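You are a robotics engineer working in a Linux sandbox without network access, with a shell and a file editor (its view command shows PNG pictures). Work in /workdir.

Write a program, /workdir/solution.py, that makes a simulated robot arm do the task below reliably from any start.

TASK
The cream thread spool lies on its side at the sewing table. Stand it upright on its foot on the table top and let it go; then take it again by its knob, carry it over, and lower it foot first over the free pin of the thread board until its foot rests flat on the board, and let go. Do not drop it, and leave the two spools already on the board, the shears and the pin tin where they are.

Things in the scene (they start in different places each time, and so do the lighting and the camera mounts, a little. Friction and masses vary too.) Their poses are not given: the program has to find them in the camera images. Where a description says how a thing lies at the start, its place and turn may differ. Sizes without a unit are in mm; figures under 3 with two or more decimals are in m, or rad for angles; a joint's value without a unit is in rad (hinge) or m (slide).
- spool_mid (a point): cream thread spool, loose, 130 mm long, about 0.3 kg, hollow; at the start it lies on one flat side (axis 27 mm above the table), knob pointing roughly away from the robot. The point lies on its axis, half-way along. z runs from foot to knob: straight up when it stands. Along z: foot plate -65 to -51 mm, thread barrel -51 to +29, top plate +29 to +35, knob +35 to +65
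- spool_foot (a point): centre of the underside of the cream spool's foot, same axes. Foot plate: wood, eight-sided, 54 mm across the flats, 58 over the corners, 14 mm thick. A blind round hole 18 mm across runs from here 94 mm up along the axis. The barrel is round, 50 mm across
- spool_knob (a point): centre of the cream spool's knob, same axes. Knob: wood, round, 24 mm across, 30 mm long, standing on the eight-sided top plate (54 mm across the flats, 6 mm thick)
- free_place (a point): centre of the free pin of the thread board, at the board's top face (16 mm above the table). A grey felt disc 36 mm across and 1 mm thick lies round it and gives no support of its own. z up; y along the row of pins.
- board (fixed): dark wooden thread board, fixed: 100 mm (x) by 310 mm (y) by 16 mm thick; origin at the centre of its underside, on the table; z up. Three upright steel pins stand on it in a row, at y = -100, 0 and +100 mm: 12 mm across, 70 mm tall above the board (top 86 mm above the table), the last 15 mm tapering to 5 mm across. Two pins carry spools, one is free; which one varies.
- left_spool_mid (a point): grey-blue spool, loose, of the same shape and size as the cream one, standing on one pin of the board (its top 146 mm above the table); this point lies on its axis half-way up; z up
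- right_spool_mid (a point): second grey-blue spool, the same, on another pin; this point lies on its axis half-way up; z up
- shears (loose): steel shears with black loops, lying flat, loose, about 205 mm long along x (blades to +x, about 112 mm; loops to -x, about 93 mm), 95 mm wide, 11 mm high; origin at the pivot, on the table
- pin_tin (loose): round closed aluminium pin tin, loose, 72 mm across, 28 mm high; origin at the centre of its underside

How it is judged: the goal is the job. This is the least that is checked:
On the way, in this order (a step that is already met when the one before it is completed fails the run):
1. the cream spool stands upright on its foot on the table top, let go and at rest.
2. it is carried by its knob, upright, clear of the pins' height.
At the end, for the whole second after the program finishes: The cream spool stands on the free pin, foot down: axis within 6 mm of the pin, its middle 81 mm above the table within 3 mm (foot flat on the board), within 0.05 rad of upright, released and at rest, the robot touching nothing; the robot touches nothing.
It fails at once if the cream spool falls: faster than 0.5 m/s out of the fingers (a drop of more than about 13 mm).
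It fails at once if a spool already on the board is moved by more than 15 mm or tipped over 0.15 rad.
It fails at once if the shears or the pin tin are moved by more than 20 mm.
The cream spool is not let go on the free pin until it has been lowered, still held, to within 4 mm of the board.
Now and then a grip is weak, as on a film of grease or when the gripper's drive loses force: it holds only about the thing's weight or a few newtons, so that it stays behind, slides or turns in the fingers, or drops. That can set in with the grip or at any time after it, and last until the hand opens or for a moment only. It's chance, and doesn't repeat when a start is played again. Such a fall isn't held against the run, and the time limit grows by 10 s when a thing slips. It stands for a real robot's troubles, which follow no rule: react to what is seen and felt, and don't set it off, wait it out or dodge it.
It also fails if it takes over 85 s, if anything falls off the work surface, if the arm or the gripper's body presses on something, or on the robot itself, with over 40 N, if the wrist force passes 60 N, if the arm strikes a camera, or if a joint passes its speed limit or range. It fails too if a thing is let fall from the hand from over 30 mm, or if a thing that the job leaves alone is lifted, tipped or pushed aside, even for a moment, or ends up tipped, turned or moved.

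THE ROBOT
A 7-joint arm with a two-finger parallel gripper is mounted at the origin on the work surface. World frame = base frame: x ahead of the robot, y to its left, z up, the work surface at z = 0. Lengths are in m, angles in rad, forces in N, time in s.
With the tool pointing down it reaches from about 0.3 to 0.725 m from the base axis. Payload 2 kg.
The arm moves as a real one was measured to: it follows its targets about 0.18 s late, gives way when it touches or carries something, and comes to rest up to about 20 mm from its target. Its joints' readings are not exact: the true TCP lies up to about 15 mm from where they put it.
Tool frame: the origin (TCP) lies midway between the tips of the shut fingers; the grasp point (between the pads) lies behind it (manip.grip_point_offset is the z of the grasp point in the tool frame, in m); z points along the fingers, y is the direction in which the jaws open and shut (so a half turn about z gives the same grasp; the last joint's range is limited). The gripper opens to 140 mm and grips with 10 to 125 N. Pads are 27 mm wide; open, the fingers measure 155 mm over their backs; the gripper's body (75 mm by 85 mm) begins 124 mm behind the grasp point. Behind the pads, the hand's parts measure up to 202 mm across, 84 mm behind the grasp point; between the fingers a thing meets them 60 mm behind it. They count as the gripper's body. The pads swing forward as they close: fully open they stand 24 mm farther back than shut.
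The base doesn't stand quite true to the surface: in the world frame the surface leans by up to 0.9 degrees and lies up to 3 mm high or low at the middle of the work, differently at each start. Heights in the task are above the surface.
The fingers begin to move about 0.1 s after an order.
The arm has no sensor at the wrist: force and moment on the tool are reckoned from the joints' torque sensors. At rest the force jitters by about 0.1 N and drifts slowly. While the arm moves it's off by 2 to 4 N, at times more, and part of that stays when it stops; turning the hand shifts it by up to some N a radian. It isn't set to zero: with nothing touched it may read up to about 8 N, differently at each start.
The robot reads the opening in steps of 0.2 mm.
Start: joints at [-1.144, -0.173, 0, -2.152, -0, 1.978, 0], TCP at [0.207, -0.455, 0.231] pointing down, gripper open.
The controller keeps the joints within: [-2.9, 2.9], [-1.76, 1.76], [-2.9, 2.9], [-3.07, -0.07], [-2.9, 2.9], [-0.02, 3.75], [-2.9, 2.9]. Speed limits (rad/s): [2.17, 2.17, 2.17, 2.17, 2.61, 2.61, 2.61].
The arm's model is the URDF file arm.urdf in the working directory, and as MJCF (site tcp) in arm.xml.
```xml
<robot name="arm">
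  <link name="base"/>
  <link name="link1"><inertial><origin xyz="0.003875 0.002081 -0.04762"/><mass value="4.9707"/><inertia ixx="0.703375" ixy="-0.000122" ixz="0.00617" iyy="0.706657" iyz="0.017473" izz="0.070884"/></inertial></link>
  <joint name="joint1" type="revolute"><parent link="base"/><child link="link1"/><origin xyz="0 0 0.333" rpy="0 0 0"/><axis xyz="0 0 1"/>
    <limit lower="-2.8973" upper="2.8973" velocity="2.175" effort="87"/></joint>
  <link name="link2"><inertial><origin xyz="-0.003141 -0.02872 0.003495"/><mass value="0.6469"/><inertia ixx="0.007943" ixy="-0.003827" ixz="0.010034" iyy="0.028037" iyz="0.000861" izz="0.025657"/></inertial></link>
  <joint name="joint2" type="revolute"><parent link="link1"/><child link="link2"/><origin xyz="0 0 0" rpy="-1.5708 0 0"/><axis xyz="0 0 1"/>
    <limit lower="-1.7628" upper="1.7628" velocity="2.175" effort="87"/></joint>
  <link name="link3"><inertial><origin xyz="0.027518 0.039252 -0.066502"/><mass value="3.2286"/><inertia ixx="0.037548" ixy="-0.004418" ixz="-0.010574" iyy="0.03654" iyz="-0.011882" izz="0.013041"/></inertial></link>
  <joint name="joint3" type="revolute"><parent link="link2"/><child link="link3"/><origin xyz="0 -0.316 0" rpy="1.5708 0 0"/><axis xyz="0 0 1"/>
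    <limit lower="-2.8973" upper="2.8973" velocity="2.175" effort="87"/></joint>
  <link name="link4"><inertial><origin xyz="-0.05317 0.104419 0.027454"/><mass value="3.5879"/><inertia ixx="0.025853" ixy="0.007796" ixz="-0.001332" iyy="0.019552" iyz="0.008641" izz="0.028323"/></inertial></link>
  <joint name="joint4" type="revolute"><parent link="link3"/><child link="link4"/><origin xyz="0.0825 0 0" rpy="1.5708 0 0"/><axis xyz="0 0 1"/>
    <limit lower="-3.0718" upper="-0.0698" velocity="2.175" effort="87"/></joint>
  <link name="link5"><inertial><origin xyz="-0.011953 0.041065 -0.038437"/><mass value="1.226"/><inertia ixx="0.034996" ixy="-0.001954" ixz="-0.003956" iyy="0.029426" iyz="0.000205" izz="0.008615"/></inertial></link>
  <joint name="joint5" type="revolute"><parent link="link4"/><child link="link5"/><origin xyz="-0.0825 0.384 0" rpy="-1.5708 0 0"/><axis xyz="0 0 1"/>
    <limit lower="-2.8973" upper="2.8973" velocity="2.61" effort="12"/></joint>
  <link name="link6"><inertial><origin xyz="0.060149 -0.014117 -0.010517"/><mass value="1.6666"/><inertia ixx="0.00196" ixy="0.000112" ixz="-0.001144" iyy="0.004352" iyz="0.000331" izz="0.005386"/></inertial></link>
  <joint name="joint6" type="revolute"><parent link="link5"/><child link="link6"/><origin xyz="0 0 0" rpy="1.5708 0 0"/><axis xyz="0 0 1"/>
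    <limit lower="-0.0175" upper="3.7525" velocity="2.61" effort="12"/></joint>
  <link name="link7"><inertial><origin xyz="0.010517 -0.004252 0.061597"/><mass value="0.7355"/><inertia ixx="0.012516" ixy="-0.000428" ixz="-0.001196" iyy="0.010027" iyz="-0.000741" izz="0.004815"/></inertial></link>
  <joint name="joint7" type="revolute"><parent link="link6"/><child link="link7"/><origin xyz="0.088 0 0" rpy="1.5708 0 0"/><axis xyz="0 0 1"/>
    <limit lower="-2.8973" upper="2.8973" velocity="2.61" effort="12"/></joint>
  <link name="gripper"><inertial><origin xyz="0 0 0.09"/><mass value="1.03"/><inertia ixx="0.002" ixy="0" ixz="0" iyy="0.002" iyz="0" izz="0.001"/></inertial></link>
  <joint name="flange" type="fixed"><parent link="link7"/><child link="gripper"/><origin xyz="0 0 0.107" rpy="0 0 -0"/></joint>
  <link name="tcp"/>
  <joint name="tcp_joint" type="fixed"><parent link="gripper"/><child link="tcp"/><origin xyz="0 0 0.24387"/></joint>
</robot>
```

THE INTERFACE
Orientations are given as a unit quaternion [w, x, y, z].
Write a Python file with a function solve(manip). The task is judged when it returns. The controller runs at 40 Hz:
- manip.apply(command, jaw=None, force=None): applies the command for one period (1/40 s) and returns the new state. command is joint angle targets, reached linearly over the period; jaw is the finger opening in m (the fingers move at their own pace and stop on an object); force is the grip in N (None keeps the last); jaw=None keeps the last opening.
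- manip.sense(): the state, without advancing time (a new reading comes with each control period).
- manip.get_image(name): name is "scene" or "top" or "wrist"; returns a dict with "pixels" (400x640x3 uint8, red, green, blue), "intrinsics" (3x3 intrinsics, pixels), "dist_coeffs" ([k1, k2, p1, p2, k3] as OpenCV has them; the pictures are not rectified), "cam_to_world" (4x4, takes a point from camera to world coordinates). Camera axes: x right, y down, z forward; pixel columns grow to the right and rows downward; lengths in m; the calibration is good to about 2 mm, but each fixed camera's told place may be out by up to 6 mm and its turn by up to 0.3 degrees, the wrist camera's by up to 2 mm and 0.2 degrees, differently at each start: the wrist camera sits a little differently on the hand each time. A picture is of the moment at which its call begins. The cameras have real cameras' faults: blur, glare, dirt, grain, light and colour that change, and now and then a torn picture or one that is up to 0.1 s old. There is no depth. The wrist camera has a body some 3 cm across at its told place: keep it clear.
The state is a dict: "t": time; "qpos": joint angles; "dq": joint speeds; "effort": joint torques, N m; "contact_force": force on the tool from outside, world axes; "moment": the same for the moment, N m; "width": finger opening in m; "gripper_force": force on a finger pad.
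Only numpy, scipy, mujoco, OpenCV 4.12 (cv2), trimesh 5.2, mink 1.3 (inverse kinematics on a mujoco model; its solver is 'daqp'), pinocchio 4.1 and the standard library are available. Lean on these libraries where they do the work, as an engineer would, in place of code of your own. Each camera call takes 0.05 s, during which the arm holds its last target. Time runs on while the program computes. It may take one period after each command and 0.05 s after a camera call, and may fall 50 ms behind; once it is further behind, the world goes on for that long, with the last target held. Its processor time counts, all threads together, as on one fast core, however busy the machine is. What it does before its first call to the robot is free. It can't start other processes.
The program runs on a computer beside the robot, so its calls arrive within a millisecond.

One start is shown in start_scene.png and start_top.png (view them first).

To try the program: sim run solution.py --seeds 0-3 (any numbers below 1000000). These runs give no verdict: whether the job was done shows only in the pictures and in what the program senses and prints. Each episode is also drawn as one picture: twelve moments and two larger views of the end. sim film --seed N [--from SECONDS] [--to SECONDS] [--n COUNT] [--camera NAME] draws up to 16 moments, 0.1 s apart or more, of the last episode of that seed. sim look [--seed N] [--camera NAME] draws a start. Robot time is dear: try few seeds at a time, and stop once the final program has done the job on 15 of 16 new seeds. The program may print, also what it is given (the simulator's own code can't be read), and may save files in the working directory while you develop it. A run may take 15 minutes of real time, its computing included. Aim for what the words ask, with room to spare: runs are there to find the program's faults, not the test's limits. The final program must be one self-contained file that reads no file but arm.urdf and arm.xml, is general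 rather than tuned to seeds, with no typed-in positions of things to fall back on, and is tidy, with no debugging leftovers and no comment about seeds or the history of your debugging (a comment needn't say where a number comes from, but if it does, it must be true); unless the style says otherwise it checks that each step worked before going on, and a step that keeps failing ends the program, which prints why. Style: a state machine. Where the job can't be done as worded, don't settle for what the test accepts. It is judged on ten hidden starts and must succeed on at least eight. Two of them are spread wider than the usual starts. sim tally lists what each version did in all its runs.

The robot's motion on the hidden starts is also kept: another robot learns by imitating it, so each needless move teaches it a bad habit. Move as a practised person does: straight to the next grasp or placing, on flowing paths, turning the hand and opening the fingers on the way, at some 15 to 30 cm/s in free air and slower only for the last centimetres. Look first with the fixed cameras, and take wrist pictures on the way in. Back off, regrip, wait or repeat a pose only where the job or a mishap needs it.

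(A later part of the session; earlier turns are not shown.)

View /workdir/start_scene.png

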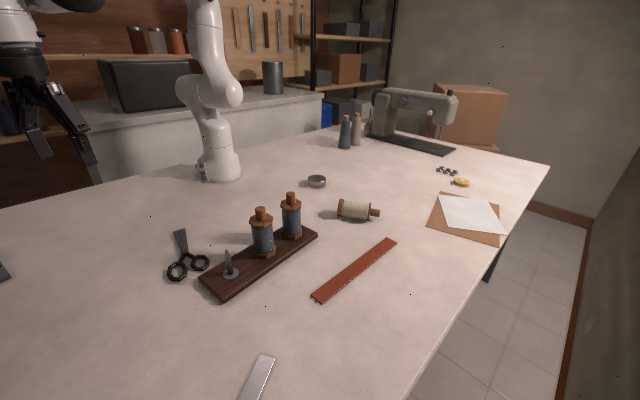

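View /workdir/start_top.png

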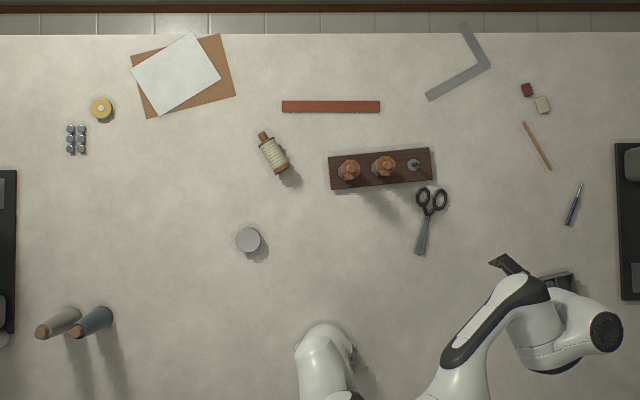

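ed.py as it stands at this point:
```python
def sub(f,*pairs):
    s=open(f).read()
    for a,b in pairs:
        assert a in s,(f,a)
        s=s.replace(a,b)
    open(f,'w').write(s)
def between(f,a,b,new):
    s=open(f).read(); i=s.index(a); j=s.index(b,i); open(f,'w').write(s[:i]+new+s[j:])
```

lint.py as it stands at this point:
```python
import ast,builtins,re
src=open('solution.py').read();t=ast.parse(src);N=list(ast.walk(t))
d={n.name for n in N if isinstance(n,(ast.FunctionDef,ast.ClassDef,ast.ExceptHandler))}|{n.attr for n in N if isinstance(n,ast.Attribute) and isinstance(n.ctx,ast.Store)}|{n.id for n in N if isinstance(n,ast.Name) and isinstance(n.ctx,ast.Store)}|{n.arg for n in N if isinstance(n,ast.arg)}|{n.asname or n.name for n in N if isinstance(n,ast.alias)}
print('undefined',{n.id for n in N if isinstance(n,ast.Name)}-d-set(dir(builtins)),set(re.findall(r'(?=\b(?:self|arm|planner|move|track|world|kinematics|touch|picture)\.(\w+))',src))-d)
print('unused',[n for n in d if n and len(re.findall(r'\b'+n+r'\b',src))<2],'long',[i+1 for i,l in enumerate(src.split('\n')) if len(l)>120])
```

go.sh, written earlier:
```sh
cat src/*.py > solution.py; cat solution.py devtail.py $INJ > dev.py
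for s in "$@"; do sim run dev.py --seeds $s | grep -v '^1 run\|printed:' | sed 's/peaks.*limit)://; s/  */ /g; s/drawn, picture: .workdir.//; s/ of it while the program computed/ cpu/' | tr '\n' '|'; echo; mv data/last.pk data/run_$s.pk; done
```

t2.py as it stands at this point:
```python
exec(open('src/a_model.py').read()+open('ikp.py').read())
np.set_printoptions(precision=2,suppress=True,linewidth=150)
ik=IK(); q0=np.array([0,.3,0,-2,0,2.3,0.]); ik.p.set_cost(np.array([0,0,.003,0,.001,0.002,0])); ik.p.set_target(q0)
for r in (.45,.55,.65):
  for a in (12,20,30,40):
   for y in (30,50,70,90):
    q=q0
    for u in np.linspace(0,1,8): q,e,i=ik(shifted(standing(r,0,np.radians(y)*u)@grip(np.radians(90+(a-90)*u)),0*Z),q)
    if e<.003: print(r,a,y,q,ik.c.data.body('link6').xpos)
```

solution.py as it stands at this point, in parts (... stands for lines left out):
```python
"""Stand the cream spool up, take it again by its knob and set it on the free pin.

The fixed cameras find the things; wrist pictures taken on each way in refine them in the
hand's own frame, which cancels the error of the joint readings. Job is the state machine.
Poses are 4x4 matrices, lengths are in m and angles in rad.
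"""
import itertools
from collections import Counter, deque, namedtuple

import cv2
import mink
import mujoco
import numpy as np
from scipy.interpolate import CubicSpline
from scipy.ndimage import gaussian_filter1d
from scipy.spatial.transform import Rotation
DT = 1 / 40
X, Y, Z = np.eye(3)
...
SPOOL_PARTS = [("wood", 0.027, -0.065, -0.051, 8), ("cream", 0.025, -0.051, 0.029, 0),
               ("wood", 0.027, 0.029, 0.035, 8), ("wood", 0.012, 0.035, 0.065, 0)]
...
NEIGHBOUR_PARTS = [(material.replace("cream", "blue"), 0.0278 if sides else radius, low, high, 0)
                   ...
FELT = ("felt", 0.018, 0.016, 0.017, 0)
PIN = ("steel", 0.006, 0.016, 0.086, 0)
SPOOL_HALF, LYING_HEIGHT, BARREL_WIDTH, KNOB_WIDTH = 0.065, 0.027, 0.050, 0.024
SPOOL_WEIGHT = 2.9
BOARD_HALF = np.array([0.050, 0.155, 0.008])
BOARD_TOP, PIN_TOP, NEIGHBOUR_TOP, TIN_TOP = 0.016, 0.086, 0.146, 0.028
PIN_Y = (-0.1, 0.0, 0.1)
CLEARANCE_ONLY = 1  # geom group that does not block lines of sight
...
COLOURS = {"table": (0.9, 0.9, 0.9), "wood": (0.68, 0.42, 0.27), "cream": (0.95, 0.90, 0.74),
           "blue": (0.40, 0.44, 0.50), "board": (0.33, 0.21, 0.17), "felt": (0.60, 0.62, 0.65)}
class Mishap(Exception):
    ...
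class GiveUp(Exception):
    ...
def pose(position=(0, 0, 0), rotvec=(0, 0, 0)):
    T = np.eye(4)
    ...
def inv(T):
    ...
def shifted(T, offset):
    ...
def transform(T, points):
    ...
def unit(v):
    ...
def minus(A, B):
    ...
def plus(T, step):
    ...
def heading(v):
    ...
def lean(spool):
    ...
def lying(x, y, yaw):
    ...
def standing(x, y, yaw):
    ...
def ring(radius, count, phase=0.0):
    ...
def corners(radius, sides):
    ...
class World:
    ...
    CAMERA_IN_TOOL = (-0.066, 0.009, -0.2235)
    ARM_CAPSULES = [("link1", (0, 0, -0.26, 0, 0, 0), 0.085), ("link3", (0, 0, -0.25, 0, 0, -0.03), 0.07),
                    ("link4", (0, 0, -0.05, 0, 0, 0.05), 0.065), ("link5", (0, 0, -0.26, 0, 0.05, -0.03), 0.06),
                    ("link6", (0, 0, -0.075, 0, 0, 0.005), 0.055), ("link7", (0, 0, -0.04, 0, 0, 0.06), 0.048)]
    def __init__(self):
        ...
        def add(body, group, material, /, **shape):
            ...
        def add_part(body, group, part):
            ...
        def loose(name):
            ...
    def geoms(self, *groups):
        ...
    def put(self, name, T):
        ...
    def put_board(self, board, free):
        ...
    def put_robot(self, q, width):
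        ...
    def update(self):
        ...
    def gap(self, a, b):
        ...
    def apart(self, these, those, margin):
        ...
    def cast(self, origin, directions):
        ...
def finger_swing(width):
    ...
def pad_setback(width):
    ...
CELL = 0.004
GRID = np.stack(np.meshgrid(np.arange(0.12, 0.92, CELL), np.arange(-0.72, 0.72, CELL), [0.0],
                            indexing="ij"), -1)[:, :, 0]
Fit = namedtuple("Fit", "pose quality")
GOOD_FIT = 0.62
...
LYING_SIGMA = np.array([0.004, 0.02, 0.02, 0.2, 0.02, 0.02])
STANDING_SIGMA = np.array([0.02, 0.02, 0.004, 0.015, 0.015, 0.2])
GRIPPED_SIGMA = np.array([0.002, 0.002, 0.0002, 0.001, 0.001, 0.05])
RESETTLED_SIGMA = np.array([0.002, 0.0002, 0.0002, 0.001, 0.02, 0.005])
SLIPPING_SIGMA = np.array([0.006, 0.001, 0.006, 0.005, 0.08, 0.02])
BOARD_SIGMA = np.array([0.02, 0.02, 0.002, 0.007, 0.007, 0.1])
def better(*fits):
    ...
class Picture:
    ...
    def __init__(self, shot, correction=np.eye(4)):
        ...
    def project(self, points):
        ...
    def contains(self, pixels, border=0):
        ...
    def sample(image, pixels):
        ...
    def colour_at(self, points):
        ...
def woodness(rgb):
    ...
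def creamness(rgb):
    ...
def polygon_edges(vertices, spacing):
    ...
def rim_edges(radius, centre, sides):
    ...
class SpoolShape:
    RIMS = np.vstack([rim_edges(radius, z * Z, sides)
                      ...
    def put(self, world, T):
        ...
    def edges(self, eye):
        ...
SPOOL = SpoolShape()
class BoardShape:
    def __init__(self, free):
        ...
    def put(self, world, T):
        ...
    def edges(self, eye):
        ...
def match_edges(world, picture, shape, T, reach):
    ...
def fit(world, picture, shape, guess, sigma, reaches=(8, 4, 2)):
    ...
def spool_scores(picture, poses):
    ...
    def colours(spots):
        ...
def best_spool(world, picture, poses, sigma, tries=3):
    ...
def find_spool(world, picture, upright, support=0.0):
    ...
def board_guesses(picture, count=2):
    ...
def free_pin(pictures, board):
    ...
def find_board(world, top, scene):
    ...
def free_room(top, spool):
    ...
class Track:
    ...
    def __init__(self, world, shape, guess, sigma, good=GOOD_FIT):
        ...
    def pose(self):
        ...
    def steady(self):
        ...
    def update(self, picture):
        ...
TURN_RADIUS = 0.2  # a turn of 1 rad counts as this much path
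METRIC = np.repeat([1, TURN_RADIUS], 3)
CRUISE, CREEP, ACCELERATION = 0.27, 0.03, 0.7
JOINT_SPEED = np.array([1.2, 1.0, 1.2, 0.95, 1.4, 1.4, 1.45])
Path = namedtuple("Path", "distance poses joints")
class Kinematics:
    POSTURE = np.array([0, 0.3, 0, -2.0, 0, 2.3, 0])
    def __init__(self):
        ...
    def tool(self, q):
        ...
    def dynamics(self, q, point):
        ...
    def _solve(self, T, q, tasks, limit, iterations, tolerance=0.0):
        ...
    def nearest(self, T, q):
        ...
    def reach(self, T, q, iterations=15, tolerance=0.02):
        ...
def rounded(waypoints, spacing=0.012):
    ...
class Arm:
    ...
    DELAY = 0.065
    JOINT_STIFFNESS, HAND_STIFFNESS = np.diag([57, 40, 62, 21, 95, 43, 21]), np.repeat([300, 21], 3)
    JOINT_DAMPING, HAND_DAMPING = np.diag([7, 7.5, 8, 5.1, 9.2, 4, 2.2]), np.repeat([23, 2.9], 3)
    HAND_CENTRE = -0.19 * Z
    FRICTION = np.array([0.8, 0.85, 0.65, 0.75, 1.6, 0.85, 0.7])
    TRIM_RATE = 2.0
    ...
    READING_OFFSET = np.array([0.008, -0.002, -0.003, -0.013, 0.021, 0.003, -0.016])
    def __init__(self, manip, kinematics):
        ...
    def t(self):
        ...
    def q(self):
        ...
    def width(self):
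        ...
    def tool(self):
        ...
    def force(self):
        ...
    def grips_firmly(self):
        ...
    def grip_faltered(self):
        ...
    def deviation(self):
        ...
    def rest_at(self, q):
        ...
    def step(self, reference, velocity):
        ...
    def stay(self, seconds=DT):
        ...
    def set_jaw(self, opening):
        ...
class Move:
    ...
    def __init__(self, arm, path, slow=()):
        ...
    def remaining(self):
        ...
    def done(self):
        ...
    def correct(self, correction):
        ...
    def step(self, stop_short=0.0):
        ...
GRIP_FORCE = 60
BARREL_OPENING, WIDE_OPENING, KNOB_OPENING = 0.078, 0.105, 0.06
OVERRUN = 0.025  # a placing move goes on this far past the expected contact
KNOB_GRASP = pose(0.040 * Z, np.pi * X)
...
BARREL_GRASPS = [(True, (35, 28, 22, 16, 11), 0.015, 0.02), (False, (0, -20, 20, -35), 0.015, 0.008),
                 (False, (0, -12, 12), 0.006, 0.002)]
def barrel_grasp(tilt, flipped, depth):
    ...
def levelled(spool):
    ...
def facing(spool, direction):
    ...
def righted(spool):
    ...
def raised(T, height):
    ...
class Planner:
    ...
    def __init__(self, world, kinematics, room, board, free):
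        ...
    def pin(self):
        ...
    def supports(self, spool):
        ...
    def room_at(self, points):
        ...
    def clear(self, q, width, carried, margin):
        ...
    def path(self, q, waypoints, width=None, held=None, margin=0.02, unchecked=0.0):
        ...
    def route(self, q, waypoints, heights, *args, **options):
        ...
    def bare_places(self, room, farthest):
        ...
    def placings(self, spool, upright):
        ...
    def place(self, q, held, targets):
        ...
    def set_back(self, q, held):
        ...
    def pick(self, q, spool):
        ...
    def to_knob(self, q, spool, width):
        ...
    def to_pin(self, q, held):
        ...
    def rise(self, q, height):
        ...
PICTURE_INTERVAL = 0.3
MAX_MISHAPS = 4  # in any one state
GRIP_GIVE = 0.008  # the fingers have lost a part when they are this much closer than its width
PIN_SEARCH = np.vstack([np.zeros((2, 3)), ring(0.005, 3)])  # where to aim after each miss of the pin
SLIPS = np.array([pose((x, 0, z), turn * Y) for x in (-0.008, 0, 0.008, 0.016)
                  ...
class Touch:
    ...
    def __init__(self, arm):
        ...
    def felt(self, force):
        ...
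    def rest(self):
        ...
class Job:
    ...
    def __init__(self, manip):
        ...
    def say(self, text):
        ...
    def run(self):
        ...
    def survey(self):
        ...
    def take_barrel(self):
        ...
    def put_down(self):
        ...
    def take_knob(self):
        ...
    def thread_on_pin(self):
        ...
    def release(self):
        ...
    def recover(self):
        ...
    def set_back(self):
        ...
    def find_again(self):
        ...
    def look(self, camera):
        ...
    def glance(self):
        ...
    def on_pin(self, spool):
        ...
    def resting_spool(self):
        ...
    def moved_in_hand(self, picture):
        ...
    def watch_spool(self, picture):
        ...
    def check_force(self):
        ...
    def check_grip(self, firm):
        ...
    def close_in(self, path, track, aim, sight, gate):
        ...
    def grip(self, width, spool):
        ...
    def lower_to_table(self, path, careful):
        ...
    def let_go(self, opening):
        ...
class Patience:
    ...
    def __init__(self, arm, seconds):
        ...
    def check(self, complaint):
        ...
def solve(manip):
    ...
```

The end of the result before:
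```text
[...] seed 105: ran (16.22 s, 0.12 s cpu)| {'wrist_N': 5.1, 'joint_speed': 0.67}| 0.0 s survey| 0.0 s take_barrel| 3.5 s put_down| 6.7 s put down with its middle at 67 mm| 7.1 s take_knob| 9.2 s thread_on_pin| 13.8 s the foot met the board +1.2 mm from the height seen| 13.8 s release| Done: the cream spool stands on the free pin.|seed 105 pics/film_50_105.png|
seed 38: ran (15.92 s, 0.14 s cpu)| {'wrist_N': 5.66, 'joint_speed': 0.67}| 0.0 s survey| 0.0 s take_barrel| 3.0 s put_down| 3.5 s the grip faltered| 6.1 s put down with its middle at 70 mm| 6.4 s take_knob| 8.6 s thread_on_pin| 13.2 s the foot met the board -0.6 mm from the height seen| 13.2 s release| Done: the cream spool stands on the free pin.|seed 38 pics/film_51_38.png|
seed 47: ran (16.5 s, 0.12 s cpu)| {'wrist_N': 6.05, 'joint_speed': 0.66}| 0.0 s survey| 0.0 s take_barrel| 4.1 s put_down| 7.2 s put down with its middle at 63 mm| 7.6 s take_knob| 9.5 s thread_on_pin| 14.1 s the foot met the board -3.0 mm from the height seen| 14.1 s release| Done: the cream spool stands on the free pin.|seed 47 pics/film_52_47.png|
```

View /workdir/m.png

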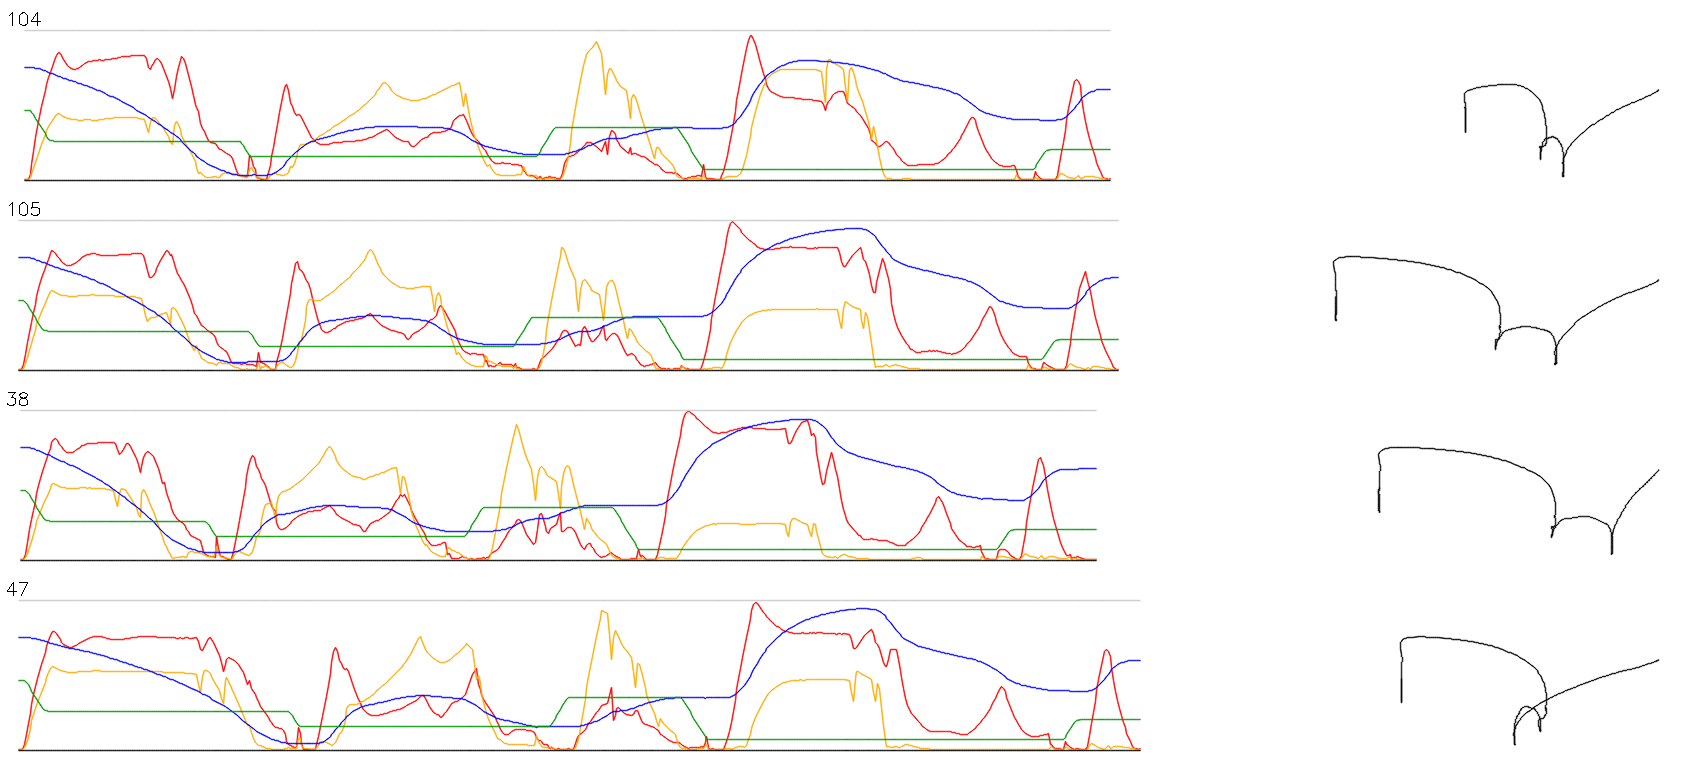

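```bash
cd /workdir; wc -l solution.py; cat src/e_job.py
```

```bash
cd /workdir; cat src/d_plan.py
```

```text
1399 solution.py
# ---------------------------------------------------------------- the job

PICTURE_INTERVAL = 0.3
MAX_MISHAPS = 4  # in any one state
GRIP_GIVE = 0.008  # the fingers have lost a part when they are this much closer than its width
PIN_SEARCH = np.vstack([np.zeros((2, 3)), ring(0.005, 3)])  # where to aim after each miss of the pin
SLIPS = np.array([pose((x, 0, z), turn * Y) for x in (-0.008, 0, 0.008, 0.016)
                  for z in np.arange(-0.03, 0.031, 0.006) for turn in np.arange(-0.9, 0.91, 0.15)])


class Touch:
    """Feels a descending hand meet something: the force rises, and the hand falls behind and stalls."""

    def __init__(self, arm):
        self.arm, self.history = arm, deque(maxlen=44)

    def felt(self, force):
        arm = self.arm
        self.history.append(np.r_[arm.force[2], arm.deviation[2], arm.tool[2, 3], arm.trim])
        pushed, behind = (self.history[-1] - np.median(self.history, axis=0))[:2]
        stalled = len(self.history) > 8 and np.ptp(np.array(self.history)[-5:, 2]) < 0.0012
        return pushed > force and behind > 0.002 and stalled

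    def rest(self):
        """Take the pressure off, leaving the hand where it is."""
        arm = self.arm
        arm.trim = self.history[-min(10, len(self.history))][3:].copy()
        arm.load = 0.0
        arm.rest_at(arm.q)


class Job:
    """The state machine. Each state is a method that returns the next one; a Mishap leads to recover.

    survey -> take_barrel -> put_down -> take_knob -> thread_on_pin -> release
    """

    def __init__(self, manip):
        self.manip = manip
        self.kinematics = Kinematics()
        self.world = World()
        self.arm = Arm(manip, self.kinematics)
        self.home = self.arm.tool
        self.planner = None
        self.spool = None  # its pose where it was last at rest
        self.held = None  # its pose in the tool frame while it is gripped
        self.target = None  # where it is to be put down
        self.seated = False  # whether it was lowered down the pin and let go
        self.grip_width = 0.0
        self.resettled = False  # whether it may have shifted since it was last seen in the fingers
        self.slips_seen = self.pin_misses = 0
        self.last_picture = -np.inf

    def say(self, text):
        print(f"{self.arm.t:5.1f} s  {text}")

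    def run(self):
        state, mishaps = self.survey, Counter()
        while state:
            name = state.__name__
            self.say(name)
            try:
                state = state()
            except Mishap as mishap:
                self.say(f"{name} did not work: {mishap}")
                mishaps[name] += 1
                if mishaps[name] > MAX_MISHAPS:
                    raise GiveUp(f"{name} keeps failing: {mishap}") from None
                state = self.recover if self.planner else self.survey

    # ------------------------------------------------------------ states

    def survey(self):
        """Find the board, the spool and the bare table with the fixed cameras."""
        top, scene = self.look("top"), self.look("scene")
        board, free = find_board(self.world, top, scene)
        if board.quality < GOOD_FIT:
            raise Mishap("the board is not seen")
        self.world.put_board(board.pose, free)
        spool = find_spool(self.world, top, upright=False)
        if spool.quality < 0.8:
            spool = better(spool, find_spool(self.world, scene, upright=False))
        if spool.quality < GOOD_FIT:
            raise Mishap("the cream spool is not seen")
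        self.spool = lying(*spool.pose[:2, 3], heading(spool.pose[:3, 2]))
        self.planner = Planner(self.world, self.kinematics, free_room(top, self.spool), board.pose, free)
        return self.take_barrel

    def take_barrel(self):
        """Grip the lying spool's barrel with the hand leaning over the knob."""
        self.spool = levelled(self.spool)
        grasp, path, self.target = self.planner.pick(self.arm.reference, self.spool)
        self.arm.jaw = BARREL_OPENING
        track = Track(self.world, SPOOL, self.spool, LYING_SIGMA)
        self.close_in(path, track, lambda spool: levelled(spool) @ grasp, sight=0.2, gate=0.055)
        self.grip(BARREL_WIDTH, track.pose)
        return self.put_down

    def put_down(self):
        """Turn the spool upright on the way to a bare spot, lower it until it touches and let go.

        From a grip that cannot stand it up, it is laid down to be taken again.
        """
        planner, spool = self.planner, self.arm.tool @ self.held
        for targets in ([self.target], planner.placings(spool, upright=True), planner.placings(spool, upright=False)):
            if placing := planner.place(self.arm.reference, self.held, targets):
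                self.target, path = placing
                upright = lean(self.target) < 0.5
                self.lower_to_table(path, careful=upright and self.arm.grips_firmly)
                self.let_go(WIDE_OPENING if upright else BARREL_OPENING)
                if not upright:
                    return self.find_again
                self.spool[2, 3] = np.clip(self.spool[2, 3], SPOOL_HALF - 0.005, SPOOL_HALF + 0.005)
                return self.take_knob
        raise GiveUp("the spool cannot be put down from this grip")

    def take_knob(self):
        """Swing the open hand up round the standing spool and grip its knob from above."""
        path, self.arm.jaw = self.planner.to_knob(self.arm.reference, self.spool, self.arm.jaw)
        goal, knob = path.poses[-1], KNOB_GRASP[:3, 3]
        track = Track(self.world, SPOOL, righted(self.spool), STANDING_SIGMA)
        self.close_in(path, track, lambda spool: shifted(goal, transform(spool, knob) - goal[:3, 3]),
                      sight=0.13, gate=0.03)
        self.grip(KNOB_WIDTH, track.pose)
        return self.thread_on_pin

    def thread_on_pin(self):
        """Carry the spool over the free pin, line it up by wrist pictures and lower it to the board."""
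        arm, planner = self.arm, self.planner
        path = planner.to_pin(arm.reference, facing(self.held, X))
        board = Track(self.world, BoardShape(planner.free), righted(planner.board), BOARD_SIGMA)
        tip = OVERRUN + PIN_TOP - BOARD_TOP  # path left when the foot is level with the pin's tip
        move = Move(arm, path, slow=[(0, OVERRUN + 0.004), (tip - 0.005, tip + 0.006)])
        touch, patience, entering = Touch(arm), Patience(arm, 4.0), False
        while True:
            near = move.remaining < tip + 0.2
            if (near or self.resettled) and not entering and (picture := self.glance()):
                if near:
                    board.update(picture)
                    planner.board = board.pose
                self.watch_spool(picture)
            seat = planner.pin + PIN_SEARCH[self.pin_misses % len(PIN_SEARCH)]
            foot = transform(self.held, -SPOOL_HALF * Z)
            move.correct(np.r_[seat - OVERRUN * Z - transform(path.poses[-1], foot), 0, 0, 0])
            miss = transform(arm.tool, foot) - seat
            if not entering and move.remaining < tip + 0.018:
                entering = board.steady and np.hypot(*miss[:2]) < 0.002
                patience.check("the spool cannot be lined up with the pin")
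            move.step(0.0 if entering else tip + 0.008)
            self.check_grip(firm=move.remaining > tip + 0.05)
            if touch.felt(4.0 if miss[2] < 0.005 else 8.0) and move.remaining < tip + 0.03:
                break
            if move.done:
                raise Mishap("the board was not felt")
        touch.rest()
        # A firm stop well down the pin is the board, even if the knob has slid in the fingers.
        if miss[2] > 0.025:
            self.pin_misses += 1
            raise Mishap(f"the spool stopped {1000 * miss[2]:.0f} mm above the board")
        self.say(f"the foot met the board {1000 * miss[2]:+.1f} mm from the height seen")
        return self.release

    def release(self):
        """Let go, rise clear and check that the spool stands on the pin."""
        self.let_go(KNOB_OPENING)
        track = Track(self.world, SPOOL, righted(self.spool), STANDING_SIGMA, good=0.5)
        move, patience = Move(self.arm, self.planner.rise(self.arm.reference, 0.06)), Patience(self.arm, 1.0)
        while not (move.done and track.sightings):
            if not track.steady and (picture := self.glance()):
                track.update(picture)
            move.step()
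            if move.done:
                patience.check("the spool is not seen standing on the pin")
        if not self.on_pin(track.pose):
            raise Mishap("the spool does not stand on the pin")
        self.arm.stay(0.15)
        return None

    def recover(self):
        """Stop, and choose the way on by whether and how the spool is still held."""
        arm = self.arm
        arm.stay(0.2)
        if self.held is None or arm.width < self.grip_width - GRIP_GIVE:
            self.held, arm.load = None, 0.0
            return self.find_again
        slipped = self.moved_in_hand(self.look("wrist"))
        if slipped is not None:
            self.held = slipped
        if self.grip_width == KNOB_WIDTH:
            return self.thread_on_pin if slipped is None and arm.grips_firmly else self.set_back
        if not arm.grips_firmly and lean(arm.tool @ self.held) > 1.2:
            self.target = self.spool
        return self.put_down

    def set_back(self):
        """Stand the loosely held spool on the table, so as to take its knob afresh."""
        self.lower_to_table(self.planner.set_back(self.arm.reference, self.held), careful=False)
        self.let_go(BARREL_OPENING)
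        return self.find_again

    def find_again(self):
        """Find where the spool has come to rest, moving the hand out of the way only if need be."""
        arm = self.arm
        arm.set_jaw(BARREL_OPENING)
        for retreat in (None, lambda q: self.planner.rise(q, max(0.22 - arm.tool[2, 3], 0.03)),
                        lambda q: self.planner.route(q, [self.home, self.home], (0.25,))):
            if retreat and (path := retreat(arm.reference)):
                move = Move(arm, path)
                while not move.done:
                    move.step()
                    self.check_force()
            arm.stay(0.25)
            if (spool := self.resting_spool()) is not None:
                self.spool = spool
                if self.on_pin(spool) and self.seated:
                    return None
                return self.take_knob if lean(spool) < 0.5 else self.take_barrel
        raise Mishap("the spool is not seen lying or standing anywhere")

    # ------------------------------------------------------------ senses

    def look(self, camera):
        state, shot = self.manip.sense(), self.manip.get_image(camera)
        q = state["qpos"] + Arm.READING_OFFSET
        self.world.put_robot(q, state["width"])
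        if self.held is not None:
            SPOOL.put(self.world, self.kinematics.tool(q) @ self.held)
        if camera != "wrist":
            return Picture(shot)
        return Picture(shot, self.kinematics.tool(q) @ inv(self.kinematics.tool(state["qpos"])))

    def glance(self):
        """A wrist picture, if it is time for another."""
        if self.arm.t - self.last_picture < PICTURE_INTERVAL:
            return None
        self.last_picture = self.arm.t
        return self.look("wrist")

    def on_pin(self, spool):
        off = spool[:3, 3] - self.planner.pin - SPOOL_HALF * Z
        return np.hypot(*off[:2]) < 0.02 and abs(off[2]) < 0.015 and lean(spool) < 0.1

    def resting_spool(self):
        """The spool's pose if some camera shows it twice in the same place, or None."""
        found = []
        for camera in ("wrist", "scene", "top"):
            picture = self.look(camera)
            upright = [standing(*self.spool[:2, 3], 0), pose(self.planner.pin + SPOOL_HALF * Z)]
            fits = [fit(self.world, picture, SPOOL, T @ pose(rotvec=yaw * Z), STANDING_SIGMA)
                    for T in upright for yaw in (0, 0.26, 0.52)]
            fits += [find_spool(self.world, picture, *case) for case in itertools.product((0, 1), (0, BOARD_TOP))]
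            fits = [Fit(T, quality * self.planner.supports(T)) for T, quality in fits]
            found.append((better(*fits), camera))
            if found[-1][0].quality > 0.85:
                break
        first, camera = max(found, key=lambda item: item[0].quality)
        if first.quality < 0.7:
            return None
        self.arm.stay(0.15)
        second = fit(self.world, self.look(camera), SPOOL, first.pose,
                     STANDING_SIGMA if lean(first.pose) < 0.5 else LYING_SIGMA * (1, 1, 1, 1, 8, 1))
        still = np.linalg.norm(minus(second.pose, first.pose)[:3]) < 0.008
        return second.pose if still and second.quality > GOOD_FIT else None

    def moved_in_hand(self, picture):
        """The spool's pose in the tool frame if it has slid or turned far in the fingers, or None."""
        tool = self.arm.tool
        result = fit(self.world, picture, SPOOL, tool @ self.held, SLIPPING_SIGMA, (6, 3, 2))
        if result.quality < 0.5 and self.grip_width == BARREL_WIDTH:
            result = better(result, best_spool(self.world, picture, tool @ self.held @ SLIPS, SLIPPING_SIGMA, 2))
        held = inv(tool) @ result.pose
        slide, turn = np.split(minus(held, self.held), 2)
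        moved = abs(slide[0]) > 0.008 or slide[2] > 0.016 or np.linalg.norm(turn) > 0.17
        return held if moved and result.quality > GOOD_FIT else None

    def watch_spool(self, picture):
        """Follow how the spool sits in the fingers. A slip must show twice, as a picture may be torn."""
        if self.resettled and self.arm.grips_firmly:
            result = fit(self.world, picture, SPOOL, self.arm.tool @ self.held, RESETTLED_SIGMA, (5, 3, 2))
            if result.quality > GOOD_FIT:
                self.held, self.resettled = inv(self.arm.tool) @ result.pose, False
        self.slips_seen = 0 if self.moved_in_hand(picture) is None else self.slips_seen + 1
        if self.slips_seen == 2:
            self.slips_seen = 0
            raise Mishap("the spool moved in the fingers")

    def check_force(self):
        if np.linalg.norm(self.arm.force - self.arm.idle_force) > 25:
            self.arm.rest_at(self.arm.q)
            self.arm.trim *= 0.5
            raise Mishap("the hand met something")

    def check_grip(self, firm):
        if self.arm.width < self.grip_width - GRIP_GIVE:
            raise Mishap("the spool slipped out of the fingers")
        if firm and not self.arm.grips_firmly:
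            raise Mishap("the grip went weak")
        if self.arm.grip_faltered and not self.resettled:
            self.say("the grip faltered")
            self.resettled = True
            # A slide along the line of sight hardly shows in the pictures, so allow for one.
            if self.grip_width == KNOB_WIDTH:
                self.held = shifted(self.held, 0.005 * Z)
        self.check_force()

    # ------------------------------------------------------------ actions

    def close_in(self, path, track, aim, sight, gate):
        """Run the path to aim(spool pose), looking over its last sight metres.

        The hand enters the last gate metres only once the spool is seen.
        """
        arm = self.arm
        move, patience, seen = Move(arm, path, slow=[(0, 0)]), Patience(arm, 3.0), False
        while True:
            if move.remaining < sight and (move.remaining > 0.008 or not seen) and (picture := self.glance()):
                track.update(picture)
                seen = seen or track.steady
            goal = aim(track.pose)
            move.correct(minus(goal, path.poses[-1]))
            move.step(0.0 if seen else 0.01 if track.sightings else gate)
            self.check_force()
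            if move.remaining < gate + 0.002:
                patience.check("the hand does not reach the spool" if seen else "the spool is not seen there")
            if move.done and np.linalg.norm(minus(goal, arm.tool)[:3]) < 0.003:
                return

    def grip(self, width, spool):
        """Close on the part that is width across, and note how the spool sits in the fingers."""
        arm = self.arm
        self.spool, self.grip_width = spool, width
        arm.set_jaw(0.0)
        if not -GRIP_GIVE < arm.width - width < 0.008:
            raise Mishap(f"the fingers closed to {1000 * arm.width:.0f} mm, not {1000 * width:.0f} mm")
        if not arm.grips_firmly:
            raise Mishap("the grip is weak")
        # The pads centre the spool between them and square its axis to themselves.
        held = inv(arm.tool) @ spool
        held = plus(held, held[1, 2] * np.r_[0, 0, 0, np.cross(Y, held[:3, 2])] - held[1, 3] * np.eye(6)[1])
        seen = fit(self.world, self.look("wrist"), SPOOL, arm.tool @ held, GRIPPED_SIGMA, (3, 2))
        nudge = minus(inv(arm.tool) @ seen.pose, held)[:3] * (seen.quality > GOOD_FIT)
        self.held, arm.load = shifted(held, np.clip(nudge, -0.002, 0.002)), SPOOL_WEIGHT
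        self.last_picture, self.resettled = arm.t, False

    def lower_to_table(self, path, careful):
        """Run the path, which ends OVERRUN too low, until the spool is felt to touch.

        If careful, a slip on the way or a grip that is weak from the outset is a mishap.
        """
        move, touch = Move(self.arm, path, slow=[(0, OVERRUN + 0.005)]), Touch(self.arm)
        while not (touch.felt(3.0) and move.remaining < OVERRUN + 0.03):
            # In a weak grip the spool slides up on landing, so that little is felt.
            if move.done or (move.remaining < OVERRUN - 0.004 and not self.arm.grips_firmly):
                self.arm.stay(0.2)
                break
            near = 0.012 < move.remaining - OVERRUN < 0.07
            if careful and (near or self.resettled) and (picture := self.glance()):
                self.watch_spool(picture)
            move.step()
            self.check_grip(firm=careful and move.position < 0.08)
        touch.rest()
        self.say(f"put down with its middle at {1000 * (self.arm.tool @ self.held)[2, 3]:.0f} mm")

    def let_go(self, opening):
        self.spool, self.held, self.arm.load = self.arm.tool @ self.held, None, 0.0
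        self.seated = self.on_pin(self.spool)
        self.arm.set_jaw(opening)


class Patience:
    """Allows a number of seconds from its first check on."""

    def __init__(self, arm, seconds):
        self.arm, self.seconds, self.since = arm, seconds, np.inf

    def check(self, complaint):
        self.since = min(self.since, self.arm.t)
        if self.arm.t - self.since > self.seconds:
            raise Mishap(complaint)


def solve(manip):
    cv2.setNumThreads(1)
    try:
        Job(manip).run()
        print("Done: the cream spool stands on the free pin.")
    except GiveUp as reason:
        print(f"Giving up: {reason}")
```

```text
# ---------------------------------------------------------------- planning

GRIP_FORCE = 60
BARREL_OPENING, WIDE_OPENING, KNOB_OPENING = 0.078, 0.105, 0.06
OVERRUN = 0.025  # a placing move goes on this far past the expected contact
KNOB_GRASP = pose(0.040 * Z, np.pi * X)
# In order of preference: to stand it up?, tilts in degrees, fingertips' depth past the axis, clearance.
BARREL_GRASPS = [(True, (35, 28, 22, 16, 11), 0.015, 0.02), (False, (0, -20, 20, -35), 0.015, 0.008),
                 (False, (0, -12, 12), 0.006, 0.002)]


def barrel_grasp(tilt, flipped, depth):
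    """Tool in the lying spool's frame, leaning over its knob by tilt, with the pads between the plates."""
    along = 0.018 - 0.0135 / np.cos(tilt) - 0.013 * abs(np.tan(tilt))
    return pose(along * Z, (np.pi / 2 + tilt) * Y) @ pose(depth * Z, (0 if flipped else np.pi) * Z)


def levelled(spool):
    """The lying spool's frame, rolled about its axis until x points down."""
    return spool @ pose(rotvec=np.arctan2(-spool[2, 1], -spool[2, 0]) * Z)


def facing(spool, direction):
    """The standing spool's frame, turned about its axis until x points along direction."""
    return spool @ pose(rotvec=heading(direction @ spool[:3, :3]) * Z)


def righted(spool):
    """The nearly upright spool's frame, made quite upright."""
    return pose(spool[:3, 3], heading(spool[:3, 0]) * Z)


def raised(T, height):
    return shifted(T, max(height - T[2, 3], 0) * Z)


class Planner:
    """Chooses grasps, places and paths that are within reach and clear of everything."""

    def __init__(self, world, kinematics, room, board, free):
        self.world, self.kinematics, self.room = world, kinematics, room
        self.board, self.free = board, free
        self.bulk = world.geoms("linkage", "palm", "camera", "link7", "link6", "link5", "link4")
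        self.hand = world.geoms("linkage", "palm", "camera", "link7", "link6")
        self.pads, self.spool = world.geoms("pad"), world.geoms("spool")
        self.tall, self.flat = world.geoms("other0", "other1", "pin"), world.geoms("board")
        self.trunk, (self.table,) = world.geoms("link1", "link3"), world.geoms("table")

    @property
    def pin(self):
        """The free pin's centre at the board's top face."""
        return transform(self.board, np.array([0, PIN_Y[self.free], BOARD_TOP]))

    def supports(self, spool):
        """Whether the spool's height suits a rest on the table or the board at its place."""
        beyond = (np.abs(transform(inv(self.board), spool[:3, 3])) - BOARD_HALF)[:2].max()
        underside = spool[2, 3] - (SPOOL_HALF if lean(spool) < 0.5 else LYING_HEIGHT)
        return abs(beyond - 0.01) < 0.015 or (underside > BOARD_TOP / 2) == (beyond < 0)

    def room_at(self, points):
        cells = np.round((points[..., :2] - GRID[0, 0, :2]) / CELL).astype(int)
        return self.room[tuple(np.clip(cells, 0, np.array(self.room.shape) - 1).T)]

    def clear(self, q, width, carried, margin):
        """Whether the robot, and the spool if it is carried at the given pose, keep their distance."""
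        world = self.world
        world.put_robot(q, width)
        if carried is not None:
            world.put("spool", carried)
        world.update()
        over_things = self.room_at(world.data.geom_xpos[self.bulk]) < world.model.geom_rbound[self.bulk] + 0.03
        moving = self.bulk + self.pads + (self.spool if carried is not None else [])
        return (all(world.gap(self.table, geom) > 0.015 + TIN_TOP * over for geom, over in zip(self.bulk, over_things))
                and world.apart(moving, self.tall, margin) and world.apart(moving, self.flat, 0.002)
                and all(world.gap(self.table, pad) > 0 for pad in self.pads)
                and world.apart(self.hand, self.trunk, 0.02))

    def path(self, q, waypoints, width=None, held=None, margin=0.02, unchecked=0.0):
        """Path from q through the tool waypoints, or None.

        Given the fingers' width, it is checked for clearance except for its first step and its
        last unchecked metres; held is the spool's pose in the tool frame.
        """
        self.world.put_board(self.board, self.free)
        distance, poses = rounded([self.kinematics.tool(q)] + waypoints)
        joints = [q]
        for along, T in zip(distance[1:], poses[1:]):
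            q = self.kinematics.reach(T, q, iterations=2, tolerance=0.0)
            if q is None or np.abs(q - joints[-1]).max() > 0.25:
                return None
            if width and 0.02 < along <= distance[-1] - unchecked:
                # Straight up or down is allowed even where the start is tight.
                aside = np.linalg.norm(np.delete(METRIC * minus(T, poses[0]), 2))
                if not self.clear(q, width, None if held is None else T @ held, min(margin, aside / 2 - 0.005)):
                    return None
            joints.append(q)
        return Path(distance, poses, np.array(joints))

    def route(self, q, waypoints, heights, *args, **options):
        """Like path, but crossing to the first waypoint at the first height that works."""
        start, goal = self.kinematics.tool(q), waypoints[-1]
        way = minus(goal, start)
        already_above = np.hypot(*way[:2]) < 0.015 and np.linalg.norm(way[3:]) < 0.3
        if already_above and (path := self.path(q, [raised(goal, start[2, 3] - 0.005), goal], *args, **options)):
            return path
        for height in heights:
            over = [raised(start, height), raised(waypoints[0], height)]
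            if path := self.path(q, over + waypoints[1:], *args, **options):
                return path
        return None

    def bare_places(self, room, farthest):
        """Points of the table with that much room round them, and how cramped each one is."""
        places = GRID[::7, ::7].reshape(-1, 3)
        free, radius = self.room_at(places), np.linalg.norm(places, axis=1)
        beyond = np.abs(transform(inv(self.board), places)) - BOARD_HALF
        off_board = np.linalg.norm(np.maximum(beyond[:, :2], 0), axis=1)
        cramped = 3 * np.maximum(0.09 - free, 0) + np.maximum(0.16 - off_board, 0) + np.maximum(radius - 0.62, 0)
        usable = (free > room) & (off_board > 0.1) & (0.4 < radius) & (radius < farthest)
        return places[usable], cramped[usable]

    def placings(self, spool, upright):
        """Clearly different poses for the spool on bare table, the least roundabout first."""
        places, cost = self.bare_places(0.06, 0.68) if upright else self.bare_places(0.095, 0.6)
        cost += np.linalg.norm((places - spool[:3, 3])[:, :2], axis=1) + 0.4 * np.linalg.norm(places - self.pin, axis=1)
        # The wrist cannot bend far enough to point a low hand straight away from the base.
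        bearings = np.radians([b for b in range(-180, 180, 15) if (abs(b) >= 60 if upright else abs(b) <= 90)])
        yaws = heading(places.T)[:, None] + bearings
        rest = standing if upright else lying
        turns = Rotation.from_rotvec(np.outer(yaws, Z)) * Rotation.from_rotvec(minus(rest(0, 0, 0), spool)[3:])
        cost = cost[:, None] + TURN_RADIUS * turns.magnitude().reshape(yaws.shape)
        while np.isfinite(cost).any():
            i, j = np.unravel_index(np.argmin(cost), cost.shape)
            cost[np.linalg.norm(places - places[i], axis=1) < 0.07, j] = np.inf
            yield rest(*places[i, :2], yaws[i, j])

    def place(self, q, held, targets):
        """The first of the targets at which the held spool can be put down, and the path there; or None."""
        start = self.kinematics.tool(q)
        self.world.put_board(self.board, self.free)
        for target in itertools.islice(targets, 30):
            goal, end = target @ inv(held), q
            above = shifted(goal, 0.055 * Z)
            for T in (plus(start, 0.35 * minus(above, start)), plus(start, 0.7 * minus(above, start)), above, goal):
                end = None if end is None else self.kinematics.reach(T, end)
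            if end is None or not self.clear(end, WIDE_OPENING, None, 0.035):
                continue
            waypoints = [above, shifted(goal, -OVERRUN * Z)]
            if path := self.route(q, waypoints, (0.11, 0.18, 0.25), BARREL_WIDTH, held, 0.03, OVERRUN):
                return target, path
        return None

    def set_back(self, q, held):
        """Shortest path to put down the spool that hangs by its knob."""
        start = self.kinematics.tool(q)
        below = (start @ held)[:3, 3] * (1, 1, 0)
        places, _ = self.bare_places(0.06, 0.68)
        places = list(places[np.argsort(np.linalg.norm(places - below, axis=1))[:30:3]])
        for place in [below] * int(self.room_at(below) > 0.045) + places:
            over = shifted(start, place - below)
            end = shifted(over, (SPOOL_HALF - OVERRUN - (start @ held)[2, 3]) * Z)
            if path := self.route(q, [over, end], (0.0, 0.3), KNOB_WIDTH, held, 0.01, OVERRUN):
                return path
        raise GiveUp("there is nowhere to put the spool back")

    def pick(self, q, spool):
        """A grasp from which the lying spool can be stood up, the path to it and the place.

        Failing that, one from which it can be laid down in a better place.
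        """
        for upright, tilts, depth, margin in BARREL_GRASPS:
            for flipped, tilt in itertools.product((False, True), np.radians(tilts)):
                grasp = barrel_grasp(tilt, flipped, depth)
                goal = spool @ grasp
                seed = self.kinematics.POSTURE.copy()
                seed[0] = heading(goal[:3, 3])
                seed[6] = np.clip((seed[0] - heading(goal[:3, 0]) + np.pi) % (2 * np.pi) - np.pi, -2.7, 2.7)
                end = self.kinematics.reach(goal, seed)
                self.world.put_board(self.board, self.free)
                if end is None or not self.clear(end, BARREL_OPENING, None, margin):
                    continue
                path = self.route(q, [shifted(goal, 0.11 * Z), goal], (0.1, 0.19, 0.25), BARREL_OPENING, margin=margin)
                if path and (placing := self.place(path.joints[-1], inv(grasp), self.placings(spool, upright))):
                    return grasp, path, placing[0]
        raise GiveUp("the spool lies where no grasp is within reach and clear of the board")

    def to_knob(self, q, spool, width):
        """Path to the standing spool's knob, with the hand turned as little as need be, and the opening."""
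        start = self.kinematics.tool(q)
        knob = transform(spool, KNOB_GRASP[:3, 3])
        straddling = np.linalg.norm(start[:3, 3] - spool[:3, 3]) < SPOOL_HALF
        for opening, turn in itertools.product((width, KNOB_OPENING), (0, 0.5, -0.5, 1, -1, 1.5, -1.5)):
            goal = pose(knob, (heading(start[:3, 1]) + np.pi / 2 + turn) * Z) @ pose(rotvec=np.pi * X)
            if straddling and not turn:
                path = self.path(q, [goal], opening, margin=0.006)
            else:
                path = self.route(q, [shifted(goal, 0.07 * Z), goal], (0.18, 0.22), opening, margin=0.006)
            if path and self.clear(path.joints[-1], opening, None, 0.006):
                return path, opening
        raise GiveUp("the standing spool's knob is out of reach")

    def to_pin(self, q, held):
        """Path that carries the upright spool above the pins' height and down the free pin.

        It arrives with the jaws along the row, where the wrist camera sees both ends of the board.
        """
        start = self.kinematics.tool(q)
        goal = pose(self.pin + SPOOL_HALF * Z, heading(self.board[:3, 0]) * Z) @ inv(held)
        tip = goal[2, 3] + PIN_TOP - BOARD_TOP
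        low, high = tip + 0.045, tip + NEIGHBOUR_TOP - PIN_TOP + 0.045
        descent = [raised(goal, tip - 0.005), shifted(goal, -OVERRUN * Z)]
        if np.hypot(*(start - goal)[:2, 3]) < 0.02 and (path := self.path(q, [raised(start, tip + 0.035)] + descent)):
            return path
        front = shifted(goal, -0.11 * self.board[:3, 0])
        for corners_and_heights in (((start, low), (goal, low)), ((start, low), (goal, high), (goal, low)),
                                    ((start, high), (goal, high), (goal, low)),
                                    ((start, low), (front, low), (goal, low)),
                                    ((start, high), (front, high), (goal, low)),
                                    ((start, low), (start, high), (goal, high), (goal, low))):
            waypoints = [raised(*corner) for corner in corners_and_heights] + descent
            if path := self.path(q, waypoints, KNOB_WIDTH, held, 0.02, OVERRUN + PIN_TOP + 0.015):
                return path
        raise GiveUp("the free pin is out of reach")

    def rise(self, q, height):
        """Path straight up, drawing in towards the base only if the reach demands it."""
        start = self.kinematics.tool(q)
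        for inwards in (0.0, 0.3, 1.0):
            if path := self.path(q, [shifted(start, height * (Z - inwards * unit(start[:3, 3] * (1, 1, 0))))]):
                return path
        raise GiveUp("the hand cannot rise from here")
```

```bash
cd /workdir; python - <<'E'
from ed import *
f='src/e_job.py'; s=open(f).read(); pat=s[s.index("class Patience"):s.index("def solve")]
sub(f,(pat,""),("class Job:",pat+"class Job:"))
between(f,"    def run(self):","    # ------------------------------------------------------------ states",'''    def run(self):
        state, visits = self.survey, Counter()
        trouble = "no grip lets the spool be stood up"
        while state:
            name = state.__name__
            visits[name] += 1
            if visits[name] > MAX_TRIES and state != self.recover:
                raise GiveUp(f"{name} was tried {MAX_TRIES} times; the last trouble: {trouble}")
            self.say(name)
            try:
                state = state()
            except Mishap as mishap:
                trouble = str(mishap)
                self.say(f"{name} did not work: {trouble}")
                state = self.recover if self.planner else self.survey

''')
sub(f,("MAX_MISHAPS = 4  # in any one state","MAX_TRIES = 5  # of any one state"),("SLIPS = np","# Slides and turns to try when the spool is not where the fingers took it.\nSLIPS = np"))
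sub('src/d_plan.py',("its first step and its","its first 20 mm and its"),("to stand it up?, tilts in degrees, fingertips' depth past the axis, clearance.","whether it is then stood up, tilts in degrees, fingertips' depth past the axis, clearance."))
sub('src/a_model.py',("which cancels the error of the joint readings. Job is the state machine.\n","which cancels most of the joint readings' error. Job is the state machine.\n"))
E
echo "PIN_SEARCH[0]=(0.008,0.008,0)" > inj2.py; INJ=inj2.py bash go.sh 106; python lint.py; bash go.sh; md5sum solution.py; sim run solution.py --seeds 2000-2007 | sed 's/peaks.*limit)://; s/  */ /g' | grep -v 'printed\|s survey\|take_barrel$' | tr '\n' '|' | sed 's/png|/png\n/g'
```

```text
seed 106: ran (17.59 s, 0.12 s cpu)| {'wrist_N': 8.35, 'joint_speed': 0.67}| 0.0 s survey| 0.0 s take_barrel| 4.6 s put_down| 6.4 s the grip faltered| 7.9 s put down with its middle at 68 mm| 8.3 s take_knob| 10.4 s thread_on_pin| 15.2 s the foot met the board -1.5 mm from the height seen| 15.2 s release| Done: the cream spool stands on the free pin.|seed 106 pics/film_53_106.png|
undefined set() {'xml'}
unused [] long []
2dab8d0fc664a2de2e210a9809d58d99  solution.py
seed 2000: ran (15.9 s, 0.12 s of it while the program computed)| {'wrist_N': 4.82, 'joint_speed': 0.66}| 4.2 s put_down| 7.2 s put down with its middle at 69 mm| 7.5 s take_knob| 9.6 s thread_on_pin| 13.5 s the foot met the board +1.4 mm from the height seen| 13.5 s release| Done: the cream spool stands on the free pin.|seed 2001: ran (17.82 s, 0.12 s of it while the program computed)| {'wrist_N': 5.41, 'joint_speed': 0.67}| 5.0 s put_down| 8.0 s put down with its middle at 61 mm| 8.4 s take_knob| 10.4 s thread_on_pin| 15.4 s the foot met the board -0.1 mm from the height seen| 15.4 s release| Done: the cream spool stands on the free pin.|seed 2002: ran (17.72 s, 0.12 s of it while the program computed)| {'wrist_N': 5.71, 'joint_speed': 0.66}| 4.4 s put_down| 7.3 s put down with its middle at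 65 mm| 7.7 s take_knob| 9.8 s thread_on_pin| 15.3 s the foot met the board -2.0 mm from the height seen| 15.3 s release| Done: the cream spool stands on the free pin.|seed 2003: ran (16.72 s, 0.12 s of it while the program computed)| {'wrist_N': 5.96, 'joint_speed': 0.66}| 4.0 s put_down| 7.0 s put down with its middle at 64 mm| 7.3 s take_knob| 9.4 s thread_on_pin| 14.3 s the foot met the board -1.8 mm from the height seen| 14.3 s release| Done: the cream spool stands on the free pin.|seed 2004: ran (19.47 s, 0.12 s of it while the program computed)| {'wrist_N': 7.58, 'joint_speed': 0.67}| 4.2 s put_down| 7.3 s put down with its middle at 64 mm| 7.7 s take_knob| 9.8 s thread_on_pin| 9.9 s the grip faltered| 10.1 s thread_on_pin did not work: the grip went weak| 10.1 s recover| 10.3 s find_again| 11.2 s take_knob| 12.3 s thread_on_pin| 17.1 s the foot met the board -0.8 mm from the height seen| 17.1 s release| Done: the cream spool stands on the free pin.|seed 2005: ran (19.25 s, 0.33 s of it while the program computed)| {'wrist_N': 6.32, 'joint_speed': 0.66}| 3.3 s put_down| 3.5 s the grip faltered| 6.9 s put down with its middle at 61 mm| 7.2 s take_knob| 9.5 s thread_on_pin| 9.6 s the grip faltered| 9.7 s thread_on_pin did not work: the grip went weak| 9.7 s recover| 9.9 s find_again| 11.1 s take_knob| 12.7 s thread_on_pin| 16.9 s the foot met the board -1.6 mm from the height seen| 16.9 s release| Done: the cream spool stands on the free pin.|seed 2006: ran (21.13 s, 0.53 s of it while the program computed)| {'wrist_N': 6.94, 'joint_speed': 0.68}| 3.8 s put_down| 4.0 s the grip faltered| 4.1 s put_down did not work: the grip went weak| 4.1 s recover| 4.3 s find_again| 6.4 s put_down| 9.6 s put down with its middle at 61 mm| 9.9 s take_knob| 12.0 s thread_on_pin| 12.2 s the grip faltered| 12.3 s thread_on_pin did not work: the grip went weak| 12.3 s recover| 12.5 s find_again| 13.6 s take_knob| 14.7 s thread_on_pin| 18.7 s the foot met the board -4.4 mm from the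 height seen| 18.7 s release| Done: the cream spool stands on the free pin.|seed 2007: ran (15.36 s, 0.21 s of it while the program computed)| {'wrist_N': 5.87, 'joint_speed': 0.66}| 4.1 s put_down| 6.9 s put down with its middle at 65 mm| 7.3 s take_knob| 9.3 s thread_on_pin| 12.9 s the foot met the board -0.3 mm from the height seen| 12.9 s release| Done: the cream spool stands on the free pin.|seed 2000 drawn, picture: /workdir/pics/film_61_2000.png
seed 2001 drawn, picture: /workdir/pics/film_61_2001.png
seed 2002 drawn, picture: /workdir/pics/film_61_2002.png
seed 2003 drawn, picture: /workdir/pics/film_61_2003.png
seed 2004 drawn, picture: /workdir/pics/film_61_2004.png
seed 2005 drawn, picture: /workdir/pics/film_61_2005.png
seed 2006 drawn, picture: /workdir/pics/film_61_2006.png
seed 2007 drawn, picture: /workdir/pics/film_61_2007.png
8 run|
```

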